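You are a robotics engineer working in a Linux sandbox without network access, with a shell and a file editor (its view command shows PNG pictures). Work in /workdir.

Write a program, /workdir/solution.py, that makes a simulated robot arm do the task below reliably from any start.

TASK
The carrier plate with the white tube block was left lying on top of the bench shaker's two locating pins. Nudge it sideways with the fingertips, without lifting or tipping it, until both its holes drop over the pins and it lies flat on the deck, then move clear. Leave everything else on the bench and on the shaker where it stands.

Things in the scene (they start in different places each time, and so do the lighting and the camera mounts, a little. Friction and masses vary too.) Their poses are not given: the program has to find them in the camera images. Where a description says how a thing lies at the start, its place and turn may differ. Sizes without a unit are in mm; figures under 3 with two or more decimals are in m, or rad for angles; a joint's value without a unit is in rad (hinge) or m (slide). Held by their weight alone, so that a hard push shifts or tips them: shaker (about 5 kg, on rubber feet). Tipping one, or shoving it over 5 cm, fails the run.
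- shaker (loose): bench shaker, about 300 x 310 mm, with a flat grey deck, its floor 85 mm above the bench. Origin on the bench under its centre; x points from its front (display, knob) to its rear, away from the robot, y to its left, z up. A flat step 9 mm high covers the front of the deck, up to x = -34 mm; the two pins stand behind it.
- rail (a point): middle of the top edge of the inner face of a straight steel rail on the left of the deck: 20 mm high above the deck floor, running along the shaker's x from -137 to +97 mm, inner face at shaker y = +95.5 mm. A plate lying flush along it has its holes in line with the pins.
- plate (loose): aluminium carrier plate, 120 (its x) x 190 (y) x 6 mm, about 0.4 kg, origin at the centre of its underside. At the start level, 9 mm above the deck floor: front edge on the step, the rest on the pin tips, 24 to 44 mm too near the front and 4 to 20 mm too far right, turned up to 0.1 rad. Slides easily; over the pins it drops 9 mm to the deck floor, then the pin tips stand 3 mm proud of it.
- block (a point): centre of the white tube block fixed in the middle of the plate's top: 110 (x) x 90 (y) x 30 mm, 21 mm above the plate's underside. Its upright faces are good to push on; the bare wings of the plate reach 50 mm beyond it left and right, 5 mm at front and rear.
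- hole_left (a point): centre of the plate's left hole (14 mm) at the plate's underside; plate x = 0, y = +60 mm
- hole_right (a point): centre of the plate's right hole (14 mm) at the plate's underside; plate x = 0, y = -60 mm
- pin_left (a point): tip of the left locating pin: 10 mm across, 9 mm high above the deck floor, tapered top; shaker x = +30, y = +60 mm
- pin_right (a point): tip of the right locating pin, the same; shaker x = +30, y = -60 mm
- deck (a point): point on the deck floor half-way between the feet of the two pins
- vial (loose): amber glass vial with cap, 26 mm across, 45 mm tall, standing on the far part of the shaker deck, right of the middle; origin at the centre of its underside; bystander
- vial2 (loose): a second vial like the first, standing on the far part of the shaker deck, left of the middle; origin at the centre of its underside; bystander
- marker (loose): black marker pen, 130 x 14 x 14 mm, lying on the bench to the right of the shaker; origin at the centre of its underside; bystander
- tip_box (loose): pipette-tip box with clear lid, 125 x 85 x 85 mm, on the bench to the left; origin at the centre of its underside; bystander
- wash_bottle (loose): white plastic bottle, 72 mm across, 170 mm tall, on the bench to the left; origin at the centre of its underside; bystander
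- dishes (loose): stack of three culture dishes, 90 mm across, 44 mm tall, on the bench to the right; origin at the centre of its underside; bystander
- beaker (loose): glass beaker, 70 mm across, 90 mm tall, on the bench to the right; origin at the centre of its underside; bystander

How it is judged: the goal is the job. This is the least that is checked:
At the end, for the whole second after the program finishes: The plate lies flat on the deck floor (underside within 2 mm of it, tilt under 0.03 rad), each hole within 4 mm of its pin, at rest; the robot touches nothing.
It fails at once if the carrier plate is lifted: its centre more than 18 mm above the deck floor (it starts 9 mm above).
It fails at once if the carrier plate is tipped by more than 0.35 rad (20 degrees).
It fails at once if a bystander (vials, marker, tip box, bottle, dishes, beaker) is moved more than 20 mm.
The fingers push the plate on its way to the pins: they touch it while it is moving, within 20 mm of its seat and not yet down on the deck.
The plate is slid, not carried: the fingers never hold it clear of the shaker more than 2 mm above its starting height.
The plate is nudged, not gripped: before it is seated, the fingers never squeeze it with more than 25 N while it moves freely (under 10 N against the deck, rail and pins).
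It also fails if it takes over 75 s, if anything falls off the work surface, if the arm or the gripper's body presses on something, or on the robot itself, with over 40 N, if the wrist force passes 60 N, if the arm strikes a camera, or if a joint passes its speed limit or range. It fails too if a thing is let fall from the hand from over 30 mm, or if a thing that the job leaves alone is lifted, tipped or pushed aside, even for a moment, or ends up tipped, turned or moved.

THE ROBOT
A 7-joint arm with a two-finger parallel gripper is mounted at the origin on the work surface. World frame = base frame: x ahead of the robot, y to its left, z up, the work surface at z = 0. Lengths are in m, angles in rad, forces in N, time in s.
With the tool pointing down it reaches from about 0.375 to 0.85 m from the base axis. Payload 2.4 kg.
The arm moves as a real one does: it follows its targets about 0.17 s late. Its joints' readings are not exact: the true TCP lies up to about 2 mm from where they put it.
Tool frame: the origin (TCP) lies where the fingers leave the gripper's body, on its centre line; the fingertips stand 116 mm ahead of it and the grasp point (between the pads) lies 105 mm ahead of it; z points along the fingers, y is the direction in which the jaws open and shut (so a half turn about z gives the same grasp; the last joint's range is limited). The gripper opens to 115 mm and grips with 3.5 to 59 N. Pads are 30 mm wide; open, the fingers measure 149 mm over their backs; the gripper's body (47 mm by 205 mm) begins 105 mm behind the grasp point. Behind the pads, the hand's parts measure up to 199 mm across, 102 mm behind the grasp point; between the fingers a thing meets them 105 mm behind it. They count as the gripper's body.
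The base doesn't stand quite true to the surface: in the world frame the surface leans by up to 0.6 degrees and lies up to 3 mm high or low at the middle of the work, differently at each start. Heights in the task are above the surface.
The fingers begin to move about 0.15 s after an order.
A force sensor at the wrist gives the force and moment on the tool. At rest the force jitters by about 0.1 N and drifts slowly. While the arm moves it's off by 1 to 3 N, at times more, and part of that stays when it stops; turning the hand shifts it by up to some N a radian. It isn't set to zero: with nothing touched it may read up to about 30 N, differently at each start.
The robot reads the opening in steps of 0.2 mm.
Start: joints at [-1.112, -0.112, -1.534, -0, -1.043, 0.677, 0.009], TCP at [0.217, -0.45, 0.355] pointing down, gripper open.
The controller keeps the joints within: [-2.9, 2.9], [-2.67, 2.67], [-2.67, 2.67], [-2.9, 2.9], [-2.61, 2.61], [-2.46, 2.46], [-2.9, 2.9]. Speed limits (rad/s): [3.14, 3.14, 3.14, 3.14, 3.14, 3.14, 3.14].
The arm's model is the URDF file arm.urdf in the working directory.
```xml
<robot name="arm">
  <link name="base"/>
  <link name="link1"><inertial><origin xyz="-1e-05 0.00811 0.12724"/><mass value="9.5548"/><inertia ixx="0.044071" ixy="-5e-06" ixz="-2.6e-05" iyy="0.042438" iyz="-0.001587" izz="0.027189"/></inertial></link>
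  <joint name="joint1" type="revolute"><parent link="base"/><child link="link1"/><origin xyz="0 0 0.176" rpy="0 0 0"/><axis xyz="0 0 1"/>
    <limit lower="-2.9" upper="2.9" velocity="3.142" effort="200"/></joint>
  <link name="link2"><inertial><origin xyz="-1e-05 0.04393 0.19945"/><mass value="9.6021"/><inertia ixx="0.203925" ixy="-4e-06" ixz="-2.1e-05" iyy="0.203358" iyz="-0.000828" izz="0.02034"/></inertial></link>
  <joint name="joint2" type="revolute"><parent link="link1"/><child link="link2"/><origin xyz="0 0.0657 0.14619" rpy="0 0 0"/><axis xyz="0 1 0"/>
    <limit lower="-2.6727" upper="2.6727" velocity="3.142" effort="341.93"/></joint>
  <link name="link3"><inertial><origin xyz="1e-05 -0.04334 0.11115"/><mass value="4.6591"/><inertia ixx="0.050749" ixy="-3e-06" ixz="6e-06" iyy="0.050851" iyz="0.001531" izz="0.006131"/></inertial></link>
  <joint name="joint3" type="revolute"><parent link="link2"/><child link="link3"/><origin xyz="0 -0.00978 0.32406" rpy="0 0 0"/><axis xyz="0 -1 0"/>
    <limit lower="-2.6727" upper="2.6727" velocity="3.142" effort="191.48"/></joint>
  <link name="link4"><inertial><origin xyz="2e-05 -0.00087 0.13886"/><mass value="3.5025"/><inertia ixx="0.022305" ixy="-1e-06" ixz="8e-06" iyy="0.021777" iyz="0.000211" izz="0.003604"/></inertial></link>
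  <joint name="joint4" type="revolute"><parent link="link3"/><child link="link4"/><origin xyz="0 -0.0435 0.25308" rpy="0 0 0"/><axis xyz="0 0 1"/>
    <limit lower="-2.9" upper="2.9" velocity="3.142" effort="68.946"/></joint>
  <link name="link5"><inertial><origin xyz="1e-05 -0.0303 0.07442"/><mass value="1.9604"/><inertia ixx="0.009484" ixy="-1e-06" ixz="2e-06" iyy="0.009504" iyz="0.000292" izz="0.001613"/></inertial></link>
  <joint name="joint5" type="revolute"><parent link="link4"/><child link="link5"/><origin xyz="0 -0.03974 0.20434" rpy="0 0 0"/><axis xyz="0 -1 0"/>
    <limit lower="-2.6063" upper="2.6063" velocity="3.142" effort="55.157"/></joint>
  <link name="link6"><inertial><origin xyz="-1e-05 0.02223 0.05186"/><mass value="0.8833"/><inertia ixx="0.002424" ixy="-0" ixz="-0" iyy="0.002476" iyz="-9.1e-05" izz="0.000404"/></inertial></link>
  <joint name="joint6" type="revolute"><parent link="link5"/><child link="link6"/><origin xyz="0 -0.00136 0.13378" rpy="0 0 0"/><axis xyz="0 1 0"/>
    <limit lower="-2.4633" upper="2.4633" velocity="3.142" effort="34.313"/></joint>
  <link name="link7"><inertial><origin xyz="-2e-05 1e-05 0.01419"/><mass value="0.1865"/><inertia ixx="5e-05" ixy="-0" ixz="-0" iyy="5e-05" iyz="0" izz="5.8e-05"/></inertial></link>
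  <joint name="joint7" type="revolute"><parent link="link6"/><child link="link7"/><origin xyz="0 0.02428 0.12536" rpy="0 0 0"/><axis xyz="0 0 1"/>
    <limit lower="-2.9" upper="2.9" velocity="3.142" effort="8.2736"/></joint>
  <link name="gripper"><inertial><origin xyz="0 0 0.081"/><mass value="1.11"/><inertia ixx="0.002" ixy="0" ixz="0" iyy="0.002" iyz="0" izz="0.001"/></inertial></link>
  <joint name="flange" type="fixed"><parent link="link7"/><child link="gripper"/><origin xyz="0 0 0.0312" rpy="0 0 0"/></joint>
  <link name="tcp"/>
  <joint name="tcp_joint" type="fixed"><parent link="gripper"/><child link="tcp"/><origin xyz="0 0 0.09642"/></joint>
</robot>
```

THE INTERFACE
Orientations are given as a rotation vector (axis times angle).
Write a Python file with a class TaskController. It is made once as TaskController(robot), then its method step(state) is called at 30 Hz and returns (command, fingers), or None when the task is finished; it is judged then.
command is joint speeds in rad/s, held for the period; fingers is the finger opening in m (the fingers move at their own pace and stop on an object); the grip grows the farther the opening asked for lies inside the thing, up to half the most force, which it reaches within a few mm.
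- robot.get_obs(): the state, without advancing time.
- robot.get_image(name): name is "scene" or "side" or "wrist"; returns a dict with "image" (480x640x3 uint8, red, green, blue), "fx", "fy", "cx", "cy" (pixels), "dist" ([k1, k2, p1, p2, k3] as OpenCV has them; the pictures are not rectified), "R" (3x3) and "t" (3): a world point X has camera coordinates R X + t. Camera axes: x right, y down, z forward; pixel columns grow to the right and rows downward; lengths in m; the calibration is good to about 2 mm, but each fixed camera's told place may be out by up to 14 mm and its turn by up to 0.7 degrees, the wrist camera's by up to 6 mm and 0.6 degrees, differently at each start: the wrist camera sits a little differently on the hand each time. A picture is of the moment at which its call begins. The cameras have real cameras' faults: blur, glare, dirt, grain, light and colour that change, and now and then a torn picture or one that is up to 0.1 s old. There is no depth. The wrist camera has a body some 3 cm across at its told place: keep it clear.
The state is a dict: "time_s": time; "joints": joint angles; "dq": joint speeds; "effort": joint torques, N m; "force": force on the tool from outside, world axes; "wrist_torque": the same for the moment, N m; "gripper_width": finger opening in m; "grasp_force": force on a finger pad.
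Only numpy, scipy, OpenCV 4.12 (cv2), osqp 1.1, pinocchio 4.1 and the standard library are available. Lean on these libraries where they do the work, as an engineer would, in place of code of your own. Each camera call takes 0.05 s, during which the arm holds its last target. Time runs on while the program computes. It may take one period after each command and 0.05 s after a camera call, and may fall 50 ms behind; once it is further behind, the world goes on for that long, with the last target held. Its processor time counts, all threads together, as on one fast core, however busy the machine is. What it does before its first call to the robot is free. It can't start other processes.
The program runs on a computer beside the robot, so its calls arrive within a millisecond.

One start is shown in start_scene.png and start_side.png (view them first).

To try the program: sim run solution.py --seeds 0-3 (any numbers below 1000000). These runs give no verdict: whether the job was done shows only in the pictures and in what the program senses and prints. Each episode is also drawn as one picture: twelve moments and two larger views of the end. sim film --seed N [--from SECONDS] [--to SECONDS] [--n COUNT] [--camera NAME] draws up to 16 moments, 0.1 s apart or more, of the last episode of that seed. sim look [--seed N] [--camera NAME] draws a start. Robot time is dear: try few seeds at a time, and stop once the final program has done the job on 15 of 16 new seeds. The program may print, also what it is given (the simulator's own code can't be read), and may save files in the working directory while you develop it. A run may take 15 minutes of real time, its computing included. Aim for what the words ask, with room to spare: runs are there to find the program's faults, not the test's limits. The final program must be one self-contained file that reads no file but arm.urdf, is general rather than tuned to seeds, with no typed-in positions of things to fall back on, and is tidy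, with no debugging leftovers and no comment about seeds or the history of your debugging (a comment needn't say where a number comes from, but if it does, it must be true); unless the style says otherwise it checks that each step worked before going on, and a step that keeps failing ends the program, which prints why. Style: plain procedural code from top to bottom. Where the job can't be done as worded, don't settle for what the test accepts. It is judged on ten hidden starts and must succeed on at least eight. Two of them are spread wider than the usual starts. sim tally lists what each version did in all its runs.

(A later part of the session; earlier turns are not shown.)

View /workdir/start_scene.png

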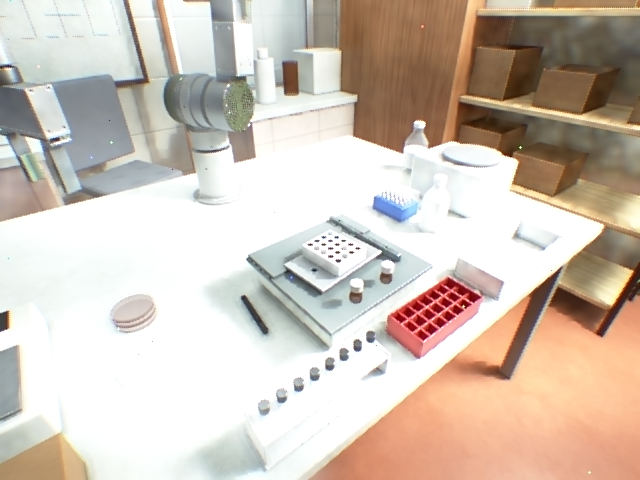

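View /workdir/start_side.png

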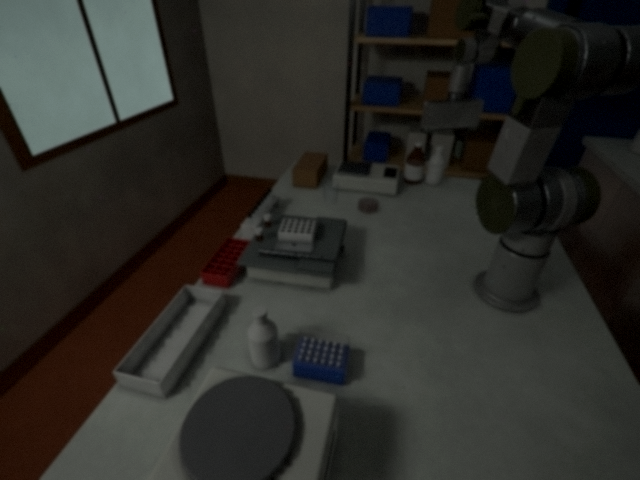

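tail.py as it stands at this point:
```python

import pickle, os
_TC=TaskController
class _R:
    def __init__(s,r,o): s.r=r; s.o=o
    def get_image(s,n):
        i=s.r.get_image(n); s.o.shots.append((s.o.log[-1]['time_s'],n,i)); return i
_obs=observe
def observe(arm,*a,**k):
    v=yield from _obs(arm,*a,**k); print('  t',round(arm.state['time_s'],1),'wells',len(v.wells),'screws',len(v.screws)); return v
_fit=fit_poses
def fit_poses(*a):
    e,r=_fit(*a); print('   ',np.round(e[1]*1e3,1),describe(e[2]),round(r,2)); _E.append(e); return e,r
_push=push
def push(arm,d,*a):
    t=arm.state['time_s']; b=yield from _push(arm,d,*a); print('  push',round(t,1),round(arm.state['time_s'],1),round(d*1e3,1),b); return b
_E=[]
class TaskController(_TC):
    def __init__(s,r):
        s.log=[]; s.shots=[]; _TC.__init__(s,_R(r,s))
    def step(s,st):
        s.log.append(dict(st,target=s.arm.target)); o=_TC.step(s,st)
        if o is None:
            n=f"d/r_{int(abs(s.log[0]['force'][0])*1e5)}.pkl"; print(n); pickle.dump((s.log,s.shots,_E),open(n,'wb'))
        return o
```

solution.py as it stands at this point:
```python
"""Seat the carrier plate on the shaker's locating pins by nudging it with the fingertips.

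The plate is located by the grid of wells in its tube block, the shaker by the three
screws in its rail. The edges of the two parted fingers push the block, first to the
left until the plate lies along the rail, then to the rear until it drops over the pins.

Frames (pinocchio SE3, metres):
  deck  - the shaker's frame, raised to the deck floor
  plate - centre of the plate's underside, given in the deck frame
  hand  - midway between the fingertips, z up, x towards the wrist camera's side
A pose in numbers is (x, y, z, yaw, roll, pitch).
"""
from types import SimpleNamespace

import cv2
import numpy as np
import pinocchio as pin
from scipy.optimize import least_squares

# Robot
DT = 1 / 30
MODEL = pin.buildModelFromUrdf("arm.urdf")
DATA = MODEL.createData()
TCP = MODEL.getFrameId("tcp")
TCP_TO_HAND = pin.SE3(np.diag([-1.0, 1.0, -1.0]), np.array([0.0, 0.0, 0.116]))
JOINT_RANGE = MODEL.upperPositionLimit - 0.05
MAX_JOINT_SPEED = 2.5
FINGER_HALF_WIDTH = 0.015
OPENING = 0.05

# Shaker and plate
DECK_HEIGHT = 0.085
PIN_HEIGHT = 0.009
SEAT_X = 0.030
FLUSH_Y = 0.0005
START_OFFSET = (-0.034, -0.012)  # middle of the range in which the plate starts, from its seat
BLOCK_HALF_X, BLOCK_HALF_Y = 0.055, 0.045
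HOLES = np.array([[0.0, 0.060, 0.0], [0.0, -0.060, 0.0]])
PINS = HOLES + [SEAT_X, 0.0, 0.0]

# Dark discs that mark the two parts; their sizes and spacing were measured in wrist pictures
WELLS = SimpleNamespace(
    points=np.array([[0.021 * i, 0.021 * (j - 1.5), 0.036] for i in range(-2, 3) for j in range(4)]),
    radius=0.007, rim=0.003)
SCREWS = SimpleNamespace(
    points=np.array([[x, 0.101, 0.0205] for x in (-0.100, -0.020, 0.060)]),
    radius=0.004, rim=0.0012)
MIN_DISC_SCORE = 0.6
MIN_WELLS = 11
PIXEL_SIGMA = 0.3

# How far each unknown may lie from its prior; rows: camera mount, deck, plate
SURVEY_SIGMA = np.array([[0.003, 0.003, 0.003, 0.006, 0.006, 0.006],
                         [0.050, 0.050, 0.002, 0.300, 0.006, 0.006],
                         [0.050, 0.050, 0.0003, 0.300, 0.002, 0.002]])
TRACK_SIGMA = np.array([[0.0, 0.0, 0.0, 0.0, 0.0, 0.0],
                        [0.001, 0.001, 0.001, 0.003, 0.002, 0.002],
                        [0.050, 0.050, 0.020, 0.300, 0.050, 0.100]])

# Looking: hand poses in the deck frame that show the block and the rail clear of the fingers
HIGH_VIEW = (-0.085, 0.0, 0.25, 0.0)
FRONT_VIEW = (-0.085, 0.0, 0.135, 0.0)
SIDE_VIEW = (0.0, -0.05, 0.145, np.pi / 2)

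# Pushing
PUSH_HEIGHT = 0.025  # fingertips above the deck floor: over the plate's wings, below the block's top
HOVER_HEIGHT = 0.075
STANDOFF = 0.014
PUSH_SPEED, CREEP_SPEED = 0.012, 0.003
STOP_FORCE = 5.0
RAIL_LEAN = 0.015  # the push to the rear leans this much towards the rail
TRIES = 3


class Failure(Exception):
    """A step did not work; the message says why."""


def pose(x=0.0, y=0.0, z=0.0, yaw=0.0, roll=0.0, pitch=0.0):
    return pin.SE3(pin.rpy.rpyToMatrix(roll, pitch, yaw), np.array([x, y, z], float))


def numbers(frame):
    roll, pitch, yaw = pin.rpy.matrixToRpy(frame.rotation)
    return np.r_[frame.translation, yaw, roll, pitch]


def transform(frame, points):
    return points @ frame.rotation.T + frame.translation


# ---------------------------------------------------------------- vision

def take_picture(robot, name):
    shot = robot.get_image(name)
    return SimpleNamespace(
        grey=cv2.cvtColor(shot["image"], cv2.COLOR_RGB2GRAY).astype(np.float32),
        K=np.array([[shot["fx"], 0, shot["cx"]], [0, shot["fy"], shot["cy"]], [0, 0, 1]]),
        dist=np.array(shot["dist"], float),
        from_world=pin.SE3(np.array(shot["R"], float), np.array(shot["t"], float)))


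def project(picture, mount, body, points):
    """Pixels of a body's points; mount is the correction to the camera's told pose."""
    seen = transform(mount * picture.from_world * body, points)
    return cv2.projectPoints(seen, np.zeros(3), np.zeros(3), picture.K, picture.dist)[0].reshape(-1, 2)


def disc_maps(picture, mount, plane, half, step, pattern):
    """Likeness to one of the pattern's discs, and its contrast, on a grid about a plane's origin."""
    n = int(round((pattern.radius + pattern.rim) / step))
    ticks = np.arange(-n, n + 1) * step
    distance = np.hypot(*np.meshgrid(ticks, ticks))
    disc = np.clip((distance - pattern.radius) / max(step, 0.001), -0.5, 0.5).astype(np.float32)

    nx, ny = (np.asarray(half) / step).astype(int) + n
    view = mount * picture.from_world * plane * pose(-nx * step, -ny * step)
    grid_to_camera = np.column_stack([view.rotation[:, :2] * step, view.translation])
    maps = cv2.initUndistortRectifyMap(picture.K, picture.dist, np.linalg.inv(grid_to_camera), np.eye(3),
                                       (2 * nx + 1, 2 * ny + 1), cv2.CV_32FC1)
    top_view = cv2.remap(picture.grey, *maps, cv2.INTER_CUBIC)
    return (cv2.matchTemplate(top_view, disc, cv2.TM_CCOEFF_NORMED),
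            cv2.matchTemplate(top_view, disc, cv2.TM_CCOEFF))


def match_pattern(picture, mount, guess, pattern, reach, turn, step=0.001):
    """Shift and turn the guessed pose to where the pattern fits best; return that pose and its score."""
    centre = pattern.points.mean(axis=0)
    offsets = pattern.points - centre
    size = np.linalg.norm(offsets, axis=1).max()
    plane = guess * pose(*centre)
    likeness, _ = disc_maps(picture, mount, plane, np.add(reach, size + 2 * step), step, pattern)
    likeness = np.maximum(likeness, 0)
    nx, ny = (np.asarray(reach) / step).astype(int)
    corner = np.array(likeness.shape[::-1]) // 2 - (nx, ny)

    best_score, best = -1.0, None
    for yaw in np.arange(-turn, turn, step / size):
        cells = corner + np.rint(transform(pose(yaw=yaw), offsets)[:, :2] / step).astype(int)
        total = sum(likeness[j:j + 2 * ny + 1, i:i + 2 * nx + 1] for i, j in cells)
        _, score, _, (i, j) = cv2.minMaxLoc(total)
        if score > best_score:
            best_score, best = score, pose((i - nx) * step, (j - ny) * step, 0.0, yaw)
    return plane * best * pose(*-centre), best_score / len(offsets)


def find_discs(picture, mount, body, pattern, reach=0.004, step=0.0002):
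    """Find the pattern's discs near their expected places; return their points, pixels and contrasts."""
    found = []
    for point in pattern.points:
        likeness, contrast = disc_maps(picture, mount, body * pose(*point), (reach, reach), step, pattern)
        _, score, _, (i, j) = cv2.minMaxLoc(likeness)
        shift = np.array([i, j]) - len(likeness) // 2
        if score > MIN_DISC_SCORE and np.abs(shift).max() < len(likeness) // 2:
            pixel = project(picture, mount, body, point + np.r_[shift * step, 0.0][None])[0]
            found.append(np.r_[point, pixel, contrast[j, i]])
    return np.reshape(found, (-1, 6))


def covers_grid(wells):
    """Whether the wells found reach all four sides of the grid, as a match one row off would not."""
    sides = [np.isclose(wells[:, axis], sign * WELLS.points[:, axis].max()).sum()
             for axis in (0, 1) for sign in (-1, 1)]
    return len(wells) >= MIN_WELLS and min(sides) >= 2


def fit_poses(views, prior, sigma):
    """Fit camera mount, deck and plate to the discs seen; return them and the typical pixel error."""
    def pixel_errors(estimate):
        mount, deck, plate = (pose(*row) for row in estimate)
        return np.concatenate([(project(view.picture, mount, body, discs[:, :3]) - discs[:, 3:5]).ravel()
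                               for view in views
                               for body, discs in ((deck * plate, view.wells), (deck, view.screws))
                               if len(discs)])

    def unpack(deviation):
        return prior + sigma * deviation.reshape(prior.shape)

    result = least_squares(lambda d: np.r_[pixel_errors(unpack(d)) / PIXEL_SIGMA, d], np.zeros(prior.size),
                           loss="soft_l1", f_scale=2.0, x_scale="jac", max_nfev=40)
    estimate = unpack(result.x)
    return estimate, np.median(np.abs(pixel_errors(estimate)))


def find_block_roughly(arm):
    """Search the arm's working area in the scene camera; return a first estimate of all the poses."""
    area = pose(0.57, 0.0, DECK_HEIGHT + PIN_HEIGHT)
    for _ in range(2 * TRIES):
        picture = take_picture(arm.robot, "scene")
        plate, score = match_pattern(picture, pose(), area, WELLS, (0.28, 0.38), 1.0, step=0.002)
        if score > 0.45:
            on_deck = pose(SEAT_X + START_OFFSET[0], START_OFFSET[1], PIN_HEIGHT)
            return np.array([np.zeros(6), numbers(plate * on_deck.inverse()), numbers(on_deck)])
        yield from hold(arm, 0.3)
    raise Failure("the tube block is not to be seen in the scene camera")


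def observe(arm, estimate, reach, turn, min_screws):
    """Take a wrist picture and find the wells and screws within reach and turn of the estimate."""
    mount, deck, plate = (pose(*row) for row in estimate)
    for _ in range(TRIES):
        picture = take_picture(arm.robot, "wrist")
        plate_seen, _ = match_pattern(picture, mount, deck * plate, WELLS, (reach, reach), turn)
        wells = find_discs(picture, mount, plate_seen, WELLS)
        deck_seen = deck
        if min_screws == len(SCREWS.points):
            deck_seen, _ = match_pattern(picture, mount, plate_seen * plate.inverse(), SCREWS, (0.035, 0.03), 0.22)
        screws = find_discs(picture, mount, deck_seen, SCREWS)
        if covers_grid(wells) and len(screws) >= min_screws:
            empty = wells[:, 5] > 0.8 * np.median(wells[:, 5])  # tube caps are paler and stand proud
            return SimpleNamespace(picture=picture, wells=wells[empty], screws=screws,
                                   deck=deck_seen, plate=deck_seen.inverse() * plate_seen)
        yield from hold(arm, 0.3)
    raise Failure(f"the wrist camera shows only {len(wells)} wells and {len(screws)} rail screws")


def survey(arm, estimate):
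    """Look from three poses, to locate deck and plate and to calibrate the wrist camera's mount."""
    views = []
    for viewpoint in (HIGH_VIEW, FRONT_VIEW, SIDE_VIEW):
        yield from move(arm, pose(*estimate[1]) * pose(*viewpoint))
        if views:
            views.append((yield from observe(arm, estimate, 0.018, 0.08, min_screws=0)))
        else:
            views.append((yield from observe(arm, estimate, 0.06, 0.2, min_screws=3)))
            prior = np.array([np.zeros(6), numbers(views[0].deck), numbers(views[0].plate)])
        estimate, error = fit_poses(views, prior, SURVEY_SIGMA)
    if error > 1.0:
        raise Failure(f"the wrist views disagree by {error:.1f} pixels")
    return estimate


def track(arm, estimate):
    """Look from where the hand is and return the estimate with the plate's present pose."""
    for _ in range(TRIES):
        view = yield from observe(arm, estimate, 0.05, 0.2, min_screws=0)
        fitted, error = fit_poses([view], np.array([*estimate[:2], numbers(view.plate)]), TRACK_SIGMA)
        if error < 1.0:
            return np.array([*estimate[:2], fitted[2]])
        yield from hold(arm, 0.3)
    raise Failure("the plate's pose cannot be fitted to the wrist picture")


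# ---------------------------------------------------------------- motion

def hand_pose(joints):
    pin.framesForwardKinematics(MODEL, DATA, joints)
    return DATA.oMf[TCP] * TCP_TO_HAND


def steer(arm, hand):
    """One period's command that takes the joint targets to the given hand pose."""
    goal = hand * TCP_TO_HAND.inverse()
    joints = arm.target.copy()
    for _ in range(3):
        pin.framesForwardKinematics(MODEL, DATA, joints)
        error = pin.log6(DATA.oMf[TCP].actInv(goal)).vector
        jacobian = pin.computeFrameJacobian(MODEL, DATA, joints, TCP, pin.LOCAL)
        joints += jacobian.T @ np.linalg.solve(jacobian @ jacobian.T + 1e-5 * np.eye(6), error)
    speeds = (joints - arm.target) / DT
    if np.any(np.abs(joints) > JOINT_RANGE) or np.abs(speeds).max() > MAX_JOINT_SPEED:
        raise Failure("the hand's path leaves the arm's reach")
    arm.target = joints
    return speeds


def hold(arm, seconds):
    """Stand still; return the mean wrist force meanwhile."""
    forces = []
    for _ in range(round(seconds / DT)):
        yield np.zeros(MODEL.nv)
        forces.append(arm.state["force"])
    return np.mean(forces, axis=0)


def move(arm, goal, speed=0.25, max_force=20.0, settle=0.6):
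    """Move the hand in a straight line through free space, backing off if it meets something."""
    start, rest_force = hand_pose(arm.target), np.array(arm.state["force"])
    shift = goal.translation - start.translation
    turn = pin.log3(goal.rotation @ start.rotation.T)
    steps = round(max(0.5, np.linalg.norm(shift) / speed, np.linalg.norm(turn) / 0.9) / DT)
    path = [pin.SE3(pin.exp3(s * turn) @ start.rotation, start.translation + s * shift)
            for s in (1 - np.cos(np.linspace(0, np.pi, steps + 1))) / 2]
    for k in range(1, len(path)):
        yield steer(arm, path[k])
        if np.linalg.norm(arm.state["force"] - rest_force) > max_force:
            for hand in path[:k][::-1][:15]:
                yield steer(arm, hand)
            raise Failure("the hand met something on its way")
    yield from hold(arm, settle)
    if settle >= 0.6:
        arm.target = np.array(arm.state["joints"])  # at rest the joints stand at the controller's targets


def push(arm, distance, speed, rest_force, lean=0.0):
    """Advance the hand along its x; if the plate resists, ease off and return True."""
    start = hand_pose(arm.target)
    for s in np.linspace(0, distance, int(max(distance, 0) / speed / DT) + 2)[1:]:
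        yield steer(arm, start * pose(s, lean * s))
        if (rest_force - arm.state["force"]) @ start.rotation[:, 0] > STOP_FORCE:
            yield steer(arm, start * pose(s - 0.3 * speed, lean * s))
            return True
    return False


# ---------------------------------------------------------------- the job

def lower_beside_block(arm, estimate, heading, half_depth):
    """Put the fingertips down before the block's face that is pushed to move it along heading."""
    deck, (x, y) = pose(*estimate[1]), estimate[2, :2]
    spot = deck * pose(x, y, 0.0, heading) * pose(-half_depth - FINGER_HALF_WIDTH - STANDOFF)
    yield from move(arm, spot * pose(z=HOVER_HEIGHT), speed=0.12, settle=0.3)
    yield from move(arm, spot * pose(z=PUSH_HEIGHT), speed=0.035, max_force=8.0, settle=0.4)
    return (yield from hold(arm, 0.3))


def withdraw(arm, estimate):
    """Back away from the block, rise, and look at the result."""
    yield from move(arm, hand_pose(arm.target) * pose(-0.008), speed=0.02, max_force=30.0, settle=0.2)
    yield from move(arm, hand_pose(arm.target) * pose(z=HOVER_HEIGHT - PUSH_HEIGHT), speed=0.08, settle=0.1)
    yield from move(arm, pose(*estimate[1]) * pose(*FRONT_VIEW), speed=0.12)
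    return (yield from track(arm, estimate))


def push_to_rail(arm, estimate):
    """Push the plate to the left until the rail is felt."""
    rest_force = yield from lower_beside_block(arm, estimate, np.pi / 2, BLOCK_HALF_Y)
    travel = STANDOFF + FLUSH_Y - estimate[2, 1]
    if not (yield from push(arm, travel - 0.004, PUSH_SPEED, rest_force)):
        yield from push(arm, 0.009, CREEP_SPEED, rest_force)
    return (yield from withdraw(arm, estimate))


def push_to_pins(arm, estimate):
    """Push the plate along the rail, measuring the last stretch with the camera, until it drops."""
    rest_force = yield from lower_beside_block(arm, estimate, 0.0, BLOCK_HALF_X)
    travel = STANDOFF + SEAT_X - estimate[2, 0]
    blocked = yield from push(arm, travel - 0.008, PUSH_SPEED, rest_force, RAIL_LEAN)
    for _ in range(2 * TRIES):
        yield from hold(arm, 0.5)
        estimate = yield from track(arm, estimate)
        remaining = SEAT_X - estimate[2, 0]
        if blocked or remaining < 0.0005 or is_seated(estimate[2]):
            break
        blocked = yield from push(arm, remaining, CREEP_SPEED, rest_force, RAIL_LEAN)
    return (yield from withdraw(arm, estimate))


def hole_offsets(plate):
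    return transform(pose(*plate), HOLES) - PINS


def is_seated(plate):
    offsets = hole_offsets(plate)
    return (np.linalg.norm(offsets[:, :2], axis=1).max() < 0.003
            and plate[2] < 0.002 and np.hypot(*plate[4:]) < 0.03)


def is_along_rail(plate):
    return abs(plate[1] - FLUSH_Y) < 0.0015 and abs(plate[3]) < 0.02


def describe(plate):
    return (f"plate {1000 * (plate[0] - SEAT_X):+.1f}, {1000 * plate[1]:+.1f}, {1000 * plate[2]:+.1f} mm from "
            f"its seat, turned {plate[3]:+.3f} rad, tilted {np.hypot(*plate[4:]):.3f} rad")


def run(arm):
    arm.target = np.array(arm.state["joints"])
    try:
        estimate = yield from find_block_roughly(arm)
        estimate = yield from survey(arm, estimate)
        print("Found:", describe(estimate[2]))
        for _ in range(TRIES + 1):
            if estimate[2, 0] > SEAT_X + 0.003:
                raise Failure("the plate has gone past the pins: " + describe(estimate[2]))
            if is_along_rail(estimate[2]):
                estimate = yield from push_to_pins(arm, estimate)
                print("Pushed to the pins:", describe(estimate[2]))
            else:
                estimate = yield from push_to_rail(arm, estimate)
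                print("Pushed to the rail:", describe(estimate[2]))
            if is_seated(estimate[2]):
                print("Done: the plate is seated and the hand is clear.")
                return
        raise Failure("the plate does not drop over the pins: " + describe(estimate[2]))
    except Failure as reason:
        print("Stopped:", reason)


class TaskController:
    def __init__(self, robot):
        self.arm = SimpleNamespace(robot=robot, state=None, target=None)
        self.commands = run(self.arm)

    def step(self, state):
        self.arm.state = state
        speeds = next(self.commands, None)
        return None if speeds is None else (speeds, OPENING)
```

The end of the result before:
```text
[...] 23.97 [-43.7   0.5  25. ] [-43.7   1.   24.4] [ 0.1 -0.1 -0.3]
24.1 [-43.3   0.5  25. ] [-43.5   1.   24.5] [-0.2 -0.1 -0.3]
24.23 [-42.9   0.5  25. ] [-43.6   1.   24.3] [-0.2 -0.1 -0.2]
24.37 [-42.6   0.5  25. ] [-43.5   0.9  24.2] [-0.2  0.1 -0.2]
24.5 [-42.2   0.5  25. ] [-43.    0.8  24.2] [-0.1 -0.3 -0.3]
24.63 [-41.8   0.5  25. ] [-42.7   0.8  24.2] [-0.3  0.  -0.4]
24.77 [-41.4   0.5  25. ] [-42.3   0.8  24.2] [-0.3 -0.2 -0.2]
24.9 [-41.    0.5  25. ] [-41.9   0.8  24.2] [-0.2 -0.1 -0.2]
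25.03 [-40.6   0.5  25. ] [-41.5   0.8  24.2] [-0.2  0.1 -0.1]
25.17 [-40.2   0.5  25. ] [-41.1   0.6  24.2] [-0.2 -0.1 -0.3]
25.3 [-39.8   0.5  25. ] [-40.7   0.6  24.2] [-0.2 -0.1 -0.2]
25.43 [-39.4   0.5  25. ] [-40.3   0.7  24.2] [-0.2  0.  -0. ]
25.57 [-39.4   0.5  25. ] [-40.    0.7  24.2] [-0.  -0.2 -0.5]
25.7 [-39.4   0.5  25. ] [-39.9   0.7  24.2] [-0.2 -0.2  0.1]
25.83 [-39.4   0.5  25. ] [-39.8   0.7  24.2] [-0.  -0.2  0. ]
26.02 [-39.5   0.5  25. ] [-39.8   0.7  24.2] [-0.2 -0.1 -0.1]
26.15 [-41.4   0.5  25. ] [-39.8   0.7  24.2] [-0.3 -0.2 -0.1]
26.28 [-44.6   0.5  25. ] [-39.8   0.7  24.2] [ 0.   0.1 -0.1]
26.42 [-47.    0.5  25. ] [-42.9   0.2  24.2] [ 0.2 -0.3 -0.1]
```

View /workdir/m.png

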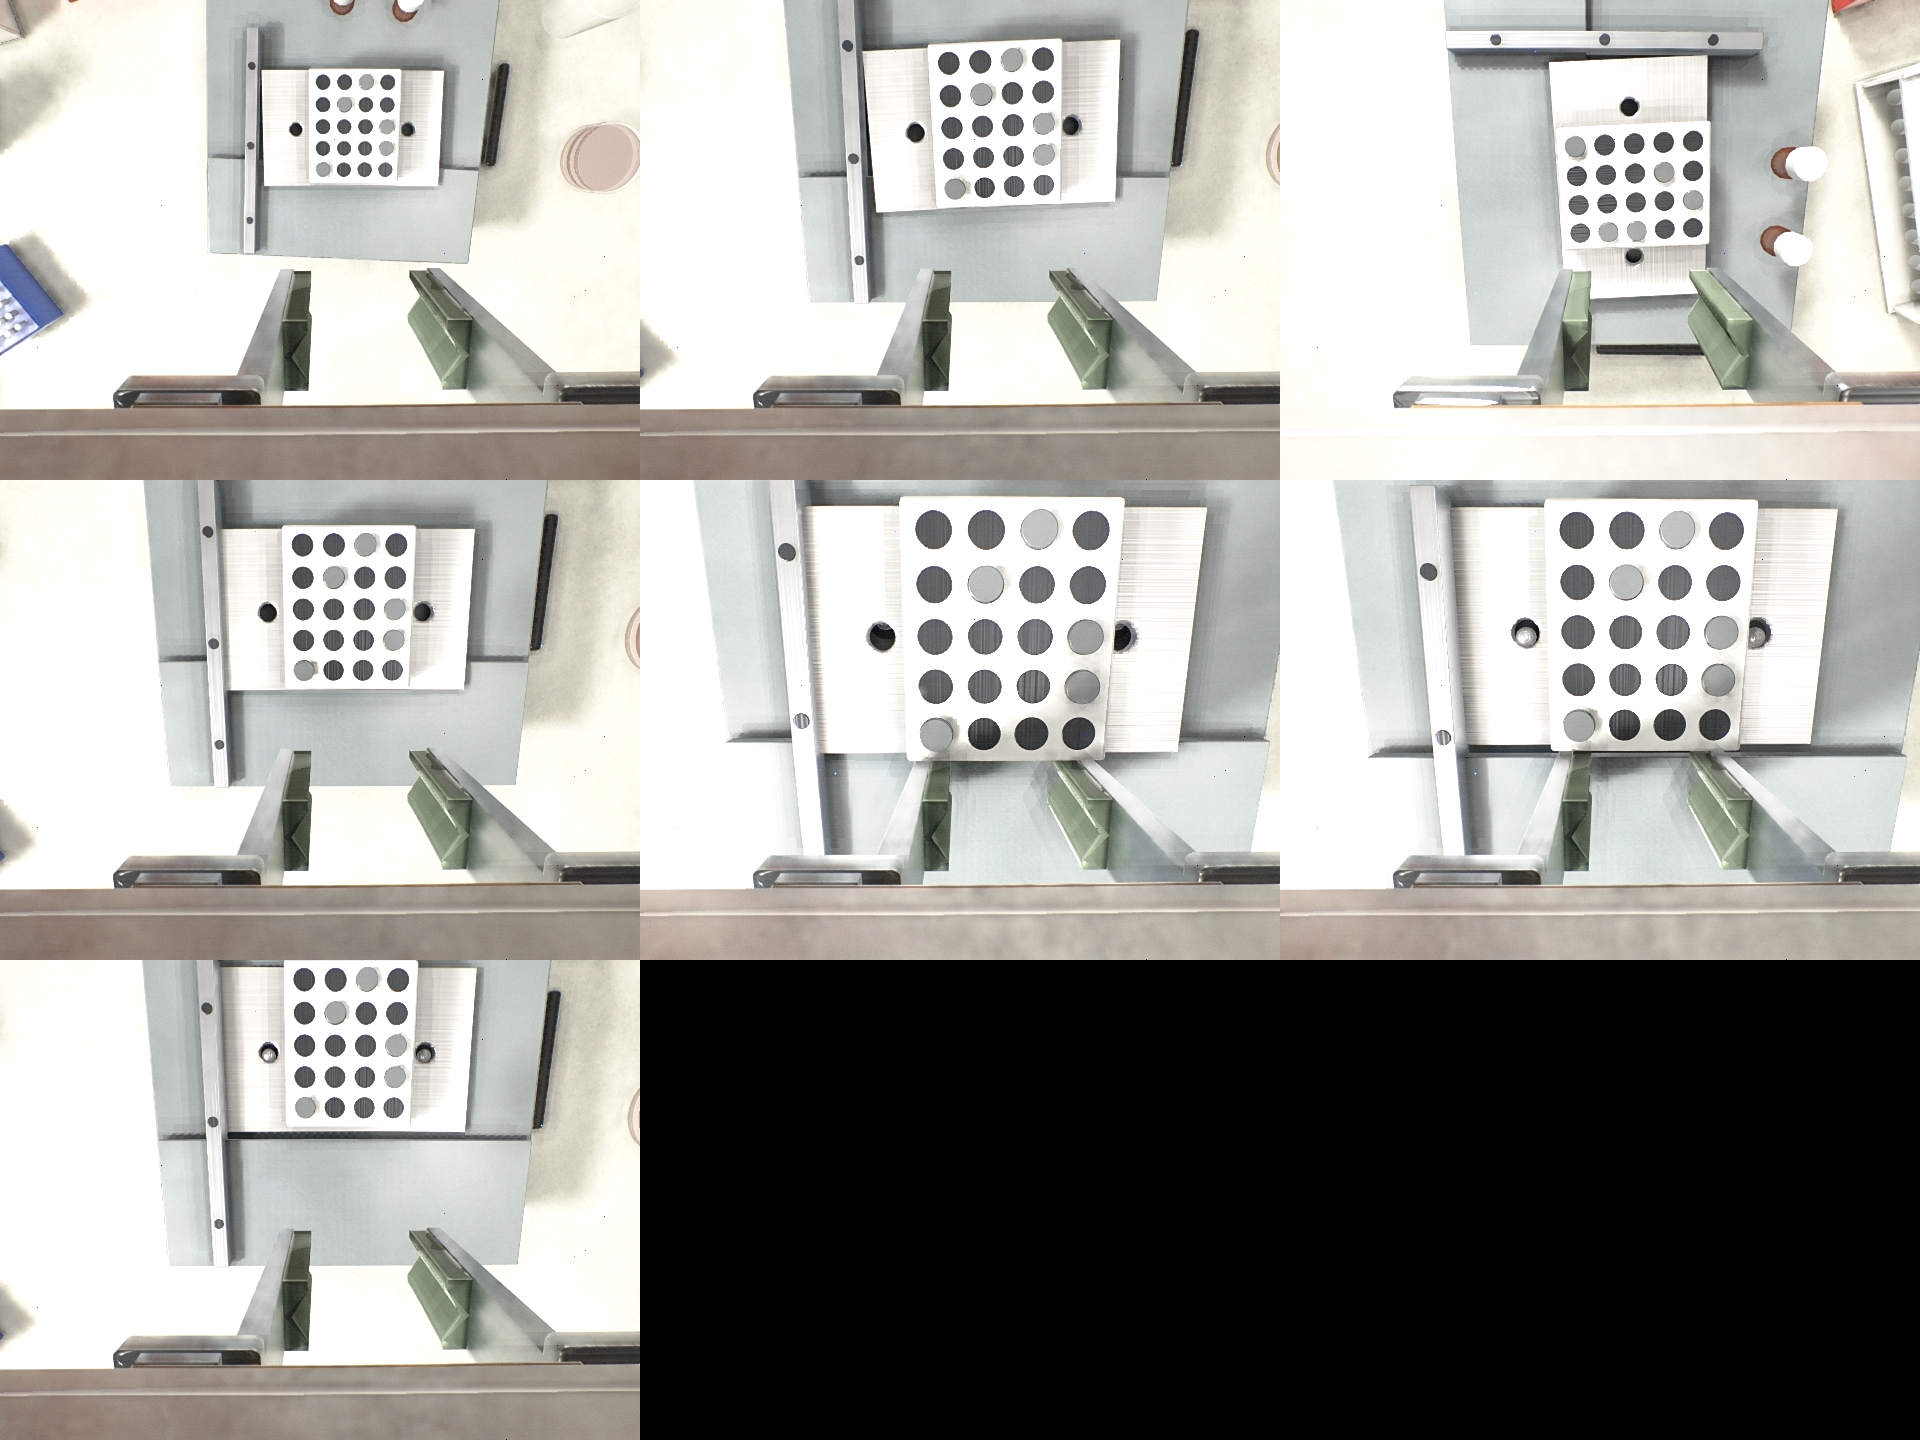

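```bash
cd /workdir; python3 - <<'E'
s=open('solution.py').read()
def between(a,b,new):
    global s
    i=s.index(a); j=s.index(b,i); s=s[:i]+new+s[j:]
between('def find_block_roughly','# ---------------------------------------------------------------- motion','''def find_marks(picture, estimate, reach):
    """Find wells and screws within reach of where the estimate puts them; None if too few show."""
    mount, deck, plate = (pose(*row) for row in estimate)
    plate_seen, _ = match_pattern(picture, mount, deck * plate, WELLS, (reach, reach), 0.2)
    deck_seen, _ = match_pattern(picture, mount, deck_guess(plate_seen, estimate), SCREWS, (0.035, 0.03), 0.22)
    wells = find_discs(picture, mount, plate_seen, WELLS)
    screws = find_discs(picture, mount, deck_seen, SCREWS)
    if not covers_grid(wells) or len(screws) < 2:
        return None
    empty = wells[:, 5] > 0.8 * np.median(wells[:, 5])  # tube caps are paler and stand proud
    return SimpleNamespace(picture=picture, wells=wells[empty], screws=screws,
                           deck=numbers(deck_seen), plate=numbers(deck_seen.inverse() * plate_seen))


'''.replace('deck_guess(plate_seen, estimate)','plate_seen * plate.inverse()').replace('def find_marks(picture, estimate, reach)','def find_marks(picture, estimate)').replace('(reach, reach), 0.2)','(0.06, 0.06), 0.2)').replace('within reach of where','near where'))
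s=s.replace('''    yield from hold(arm, settle)
    if settle >= 0.6:
        arm.target = np.array(arm.state["joints"])  # at rest the joints stand at the controller's targets
''','''    yield from hold(arm, settle)
''').replace('speed=0.25, max_force=20.0, settle=0.6','speed, settle, max_force=20.0').replace('lean=0.0):','lean):')
between('def lower_beside_block','def hole_offsets','''def find_block_roughly(arm):
    """Search the arm's working area in the scene camera; return a first estimate of all the poses."""
    area = pose(0.57, 0.0, DECK_HEIGHT + PIN_HEIGHT)
    for _ in range(SCENE_TRIES):
        picture = take_picture(arm.robot, "scene")
        plate, score = match_pattern(picture, pose(), area, WELLS, (0.28, 0.38), 1.0, step=0.002)
        if score > MIN_GRID_SCORE:
            on_deck = pose(SEAT_X + START_OFFSET[0], START_OFFSET[1], PIN_HEIGHT)
            return np.array([np.zeros(6), numbers(plate * on_deck.inverse()), numbers(on_deck)])
        yield from hold(arm, 0.3)
    raise Failure("the tube block is not to be seen in the scene camera")


def look(arm, estimate, viewpoint, speed):
    """Yield commands that bring the wrist camera to a viewpoint; return the wells and screws seen."""
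    for dodge in DODGES:
        yield from move(arm, pose(*estimate[1]) * pose(*viewpoint) * pose(*dodge), speed, settle=0.6)
        arm.target = np.array(arm.state["joints"])  # at rest the joints stand at the controller's targets
        view = find_marks(take_picture(arm.robot, "wrist"), estimate)
        if view is not None:
            alone, error = fit_poses([view], np.array([estimate[0], view.deck, view.plate]), SINGLE_VIEW_SIGMA)
            if error < MAX_PIXEL_ERROR:
                view.deck, view.plate = alone[1:]
                return view
    raise Failure("the wrist camera cannot make out the block's wells and the rail's screws")


def survey(arm, estimate):
    """Look from three poses, to locate deck and plate and to calibrate the wrist camera's mount."""
    views = []
    for viewpoint in (HIGH_VIEW, FRONT_VIEW, SIDE_VIEW):
        views.append((yield from look(arm, estimate, viewpoint, speed=0.25)))
        deck, plate = views[0].deck, views[0].plate
        prior = np.array([np.zeros(6), [*deck[:2], DECK_HEIGHT, deck[3], 0, 0], [*plate[:2], PIN_HEIGHT, plate[3], 0, 0]])
        estimate, error = fit_poses(views, prior, SURVEY_SIGMA)
    if error > MAX_PIXEL_ERROR:
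        raise Failure(f"the wrist views disagree by {error:.1f} pixels")
    return estimate


def nudge(arm, estimate, heading, half_depth, distance, overtravel, lean):
    """Push the block by distance along heading, then on by overtravel unless it resists; look again."""
    deck, (x, y) = pose(*estimate[1]), estimate[2, :2]
    beside = deck * pose(x, y, 0.0, heading) * pose(-half_depth - FINGER_HALF_WIDTH - STANDOFF)
    yield from move(arm, beside * pose(z=HOVER_HEIGHT), speed=0.12, settle=0.3)
    yield from move(arm, beside * pose(z=PUSH_HEIGHT), speed=0.035, settle=0.4, max_force=8.0)

    rest_force = yield from hold(arm, 0.3)
    blocked = yield from push(arm, STANDOFF + distance - CREEP_LENGTH, PUSH_SPEED, rest_force, lean)
    if not blocked:
        yield from push(arm, CREEP_LENGTH + overtravel, CREEP_SPEED, rest_force, lean)

    yield from move(arm, hand_pose(arm.target) * pose(-0.010), speed=0.02, settle=0.4)
    yield from move(arm, hand_pose(arm.target) * pose(z=HOVER_HEIGHT - PUSH_HEIGHT), speed=0.08, settle=0.1)
    view = yield from look(arm, estimate, FRONT_VIEW, speed=0.12)
    return np.array([estimate[0], view.deck, view.plate])


''')
between('def hole_offsets','def is_along_rail','''def is_seated(plate):
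    hole_offsets = (transform(pose(*plate), HOLES) - PINS)[:, :2]
    return (np.linalg.norm(hole_offsets, axis=1).max() < 0.0035
            and plate[2] < 0.002 and np.hypot(*plate[4:]) < 0.03)


''')
between('        for _ in range(TRIES + 1)','            if is_seated','''        for _ in range(MAX_NUDGES):
            plate = estimate[2]
            if plate[0] > SEAT_X + 0.004:
                raise Failure("the plate has gone past the pins: " + describe(plate))
            if is_along_rail(plate):
                estimate = yield from nudge(arm, estimate, 0.0, BLOCK_HALF_X, SEAT_X - plate[0],
                                            PIN_OVERTRAVEL, RAIL_LEAN)
                print("Pushed to the pins:", describe(estimate[2]))
            else:
                estimate = yield from nudge(arm, estimate, np.pi / 2, BLOCK_HALF_Y, FLUSH_Y - plate[1],
                                            RAIL_OVERTRAVEL, 0.0)
                print("Pushed to the rail:", describe(estimate[2]))
''')
between('TRACK_SIGMA','class Failure','''SINGLE_VIEW_SIGMA = np.array([[0.0, 0.0, 0.0, 0.0, 0.0, 0.0],
                              [0.050, 0.050, 0.003, 0.300, 0.003, 0.003],
                              [0.050, 0.050, 0.020, 0.300, 0.020, 0.050]])

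# Looking: hand poses in the deck frame that show the block and the rail clear of the fingers
HIGH_VIEW = (-0.070, 0.0, 0.25, 0.0)
FRONT_VIEW = (-0.065, 0.0, 0.165, 0.0)
SIDE_VIEW = (0.0, -0.045, 0.165, np.pi / 2)
DODGES = [(0.0, 0.0, 0.0), (0.0, 0.04, 0.02), (0.0, -0.04, 0.02), (0.02, 0.0, 0.05)]  # to escape glare and dirt
SCENE_TRIES = 6

# Pushing
PUSH_HEIGHT = 0.027  # fingertips above the deck floor: over the plate's wings, below the block's top
HOVER_HEIGHT = 0.075
STANDOFF = 0.014
PUSH_SPEED, CREEP_SPEED = 0.012, 0.003
CREEP_LENGTH = 0.006
RAIL_OVERTRAVEL, PIN_OVERTRAVEL = 0.005, 0.001
RAIL_LEAN = 0.015  # the push to the rear leans this much towards the rail
STOP_FORCE = 5.0
MAX_NUDGES = 5


''')
s=s.replace('MIN_WELLS = 11\n','MIN_GRID_SCORE = 0.45\nMIN_WELLS = 11\nMAX_PIXEL_ERROR = 0.8\n')
s=s.replace('''A pose in numbers is (x, y, z, yaw, roll, pitch).
''','''A pose in numbers is (x, y, z, yaw, roll, pitch). An estimate is three such rows: the
correction to the wrist camera's told pose, the deck, the plate. Steps that take time
are generators that yield one joint-speed command per control period.
''').replace('"""Yield commands that bring the wrist camera to a viewpoint; return','"""Bring the wrist camera to a viewpoint; return')
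s=s.replace('''        deck, plate = views[0].deck, views[0].plate
        prior = np.array([np.zeros(6), [*deck[:2], DECK_HEIGHT, deck[3], 0, 0], [*plate[:2], PIN_HEIGHT, plate[3], 0, 0]])
''','''        prior = np.array([np.zeros(6), views[0].deck, views[0].plate])
        prior[1:, 2] = DECK_HEIGHT, PIN_HEIGHT
        prior[1:, 4:] = 0.0
''')
open('solution.py','w').write(s)
t=open('tail.py').read()
i=t.index('_obs=observe'); j=t.index('_fit=')
t=t[:i]+'''np.set_printoptions(suppress=True)
_fm=find_marks
def find_marks(*a):
    v=_fm(*a); print('  marks',None if v is None else (len(v.wells),len(v.screws)),end=''); return v
'''+t[j:]
t=t.replace("print('   ',np.round(e[1]*1e3,1),describe(e[2]),round(r,2))","print('   ',np.round(e[1:].ravel()*1e3,1),round(r,2))")
open('tail.py','w').write(t)
E
cat > t3.py <<'E'
from solution import *
np.set_printoptions(precision=2,suppress=True,linewidth=200)
q0=np.array([-1.112,-0.112,-1.534,0,-1.043,0.677,0.009])
for x in (.40,.46,.6,.75):
  for y,a in ((-.25,.6),(.25,-.6),(0,0),(-.25,-.6),(.25,.6)):
    arm=SimpleNamespace(target=q0.copy(),state=dict(force=np.zeros(3))); d=pose(x,y,.085,a); Q=[];V=0
    try:
      for p in (HIGH_VIEW,FRONT_VIEW,SIDE_VIEW,(0,-.09,.027,1.57),FRONT_VIEW,(-.1,0,.027,0),FRONT_VIEW):
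        for v in move(arm,d*pose(*p),.25,.1): Q.append(arm.target); V=max(V,abs(v).max())
      print(x,y,a,np.min(Q,0),np.max(Q,0),round(V,2))
    except Failure as f: print(x,y,a,f,p,arm.target)
E
python3 t3.py
```

```text
0.4 -0.25 0.6 [-1.11 -0.26 -1.88 -0.   -1.14  0.46 -2.79] [-0.59  0.09 -1.45  0.   -0.9   0.79  0.01] 1.36
0.4 0.25 -0.6 [-1.11 -0.69 -2.   -0.   -1.36  0.42 -0.49] [ 0.78 -0.11 -1.44  0.   -1.04  0.78  1.38] 1.63
0.4 0 0 [-1.11 -0.69 -2.19 -0.   -1.31  0.39 -1.78] [ 0.01 -0.11 -1.53  0.   -1.04  0.73  0.01] 1.62
0.4 -0.25 -0.6 [-1.11 -0.45 -2.04 -0.   -1.2   0.42 -1.71] [-0.54 -0.11 -1.53  0.   -0.99  0.76  0.06] 1.6
0.4 0.25 0.6 [-1.11 -0.66 -2.04 -0.   -1.34  0.41 -1.79] [ 0.56 -0.11 -1.53  0.   -0.98  0.76  0.01] 1.59
0.46 -0.25 0.6 [-1.11 -0.16 -1.77 -0.   -1.09  0.49 -2.73] [-0.53  0.23 -1.34  0.   -0.86  0.83  0.01] 1.38
0.46 0.25 -0.6 [-1.11 -0.61 -1.87 -0.   -1.31  0.46 -0.55] [ 0.69 -0.1  -1.34  0.   -0.98  0.82  1.29] 1.61
0.46 0 0 [-1.11 -0.48 -2.07 -0.   -1.25  0.41 -1.75] [ 0.01 -0.11 -1.53  0.   -1.    0.76  0.01] 1.6
0.46 -0.25 -0.6 [-1.11 -0.28 -1.92 -0.   -1.14  0.45 -1.63] [-0.46  0.   -1.43  0.   -0.94  0.79  0.14] 1.59
0.46 0.25 0.6 [-1.11 -0.57 -1.92 -0.   -1.29  0.44 -1.83] [ 0.49  0.05 -1.43  0.   -0.92  0.79  0.01] 1.56
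0.6 -0.25 0.6 [-1.11 -0.11 -1.53 -0.   -1.05  0.61 -2.63] [-0.42  0.57 -0.98  0.   -0.73  0.96  0.01] 1.4
0.6 0.25 -0.6 [-1.11 -0.44 -1.72 -0.   -1.22  0.58 -0.65] [ 0.54  0.22 -1.03  0.   -0.86  0.96  1.14] 1.58
0.6 0 0 [-1.11 -0.29 -1.73 -0.   -1.14  0.5  -1.71] [ 0.01  0.23 -1.25  0.   -0.86  0.86  0.05] 1.56
0.6 -0.25 -0.6 [-1.11 -0.14 -1.6  -0.   -1.06  0.55 -1.5 ] [-0.35  0.32 -1.13  0.   -0.82  0.91  0.25] 1.57
0.6 0.25 0.6 [-1.11 -0.4  -1.69 -0.   -1.2   0.55 -1.9 ] [ 0.38  0.42 -1.07  0.   -0.79  0.91  0.01] 1.52
0.75 -0.25 0.6 [-1.11 -0.11 -1.53 -0.   -1.04  0.68 -2.55] [-0.35  1.07 -0.34  0.   -0.46  1.33  0.01] 1.42
0.75 0.25 -0.6 [-1.11 -0.32 -1.65 -0.   -1.15  0.66 -0.72] [ 0.44  0.66 -0.53  0.   -0.7   1.24  1.04] 1.55
0.75 0 0 [-1.11 -0.18 -1.56 -0.   -1.09  0.68 -1.68] [ 0.01  0.65 -0.74  0.   -0.69  1.07  0.11] 1.53
0.75 -0.25 -0.6 [-1.11 -0.11 -1.53 -0.   -1.05  0.68 -1.4 ] [-0.28  0.72 -0.61  0.   -0.66  1.17  0.32] 1.55
0.75 0.25 0.6 [-1.11 -0.28 -1.62 -0.   -1.13  0.66 -1.95] [ 0.3   0.87 -0.48  0.   -0.58  1.22  0.02] 1.5
```

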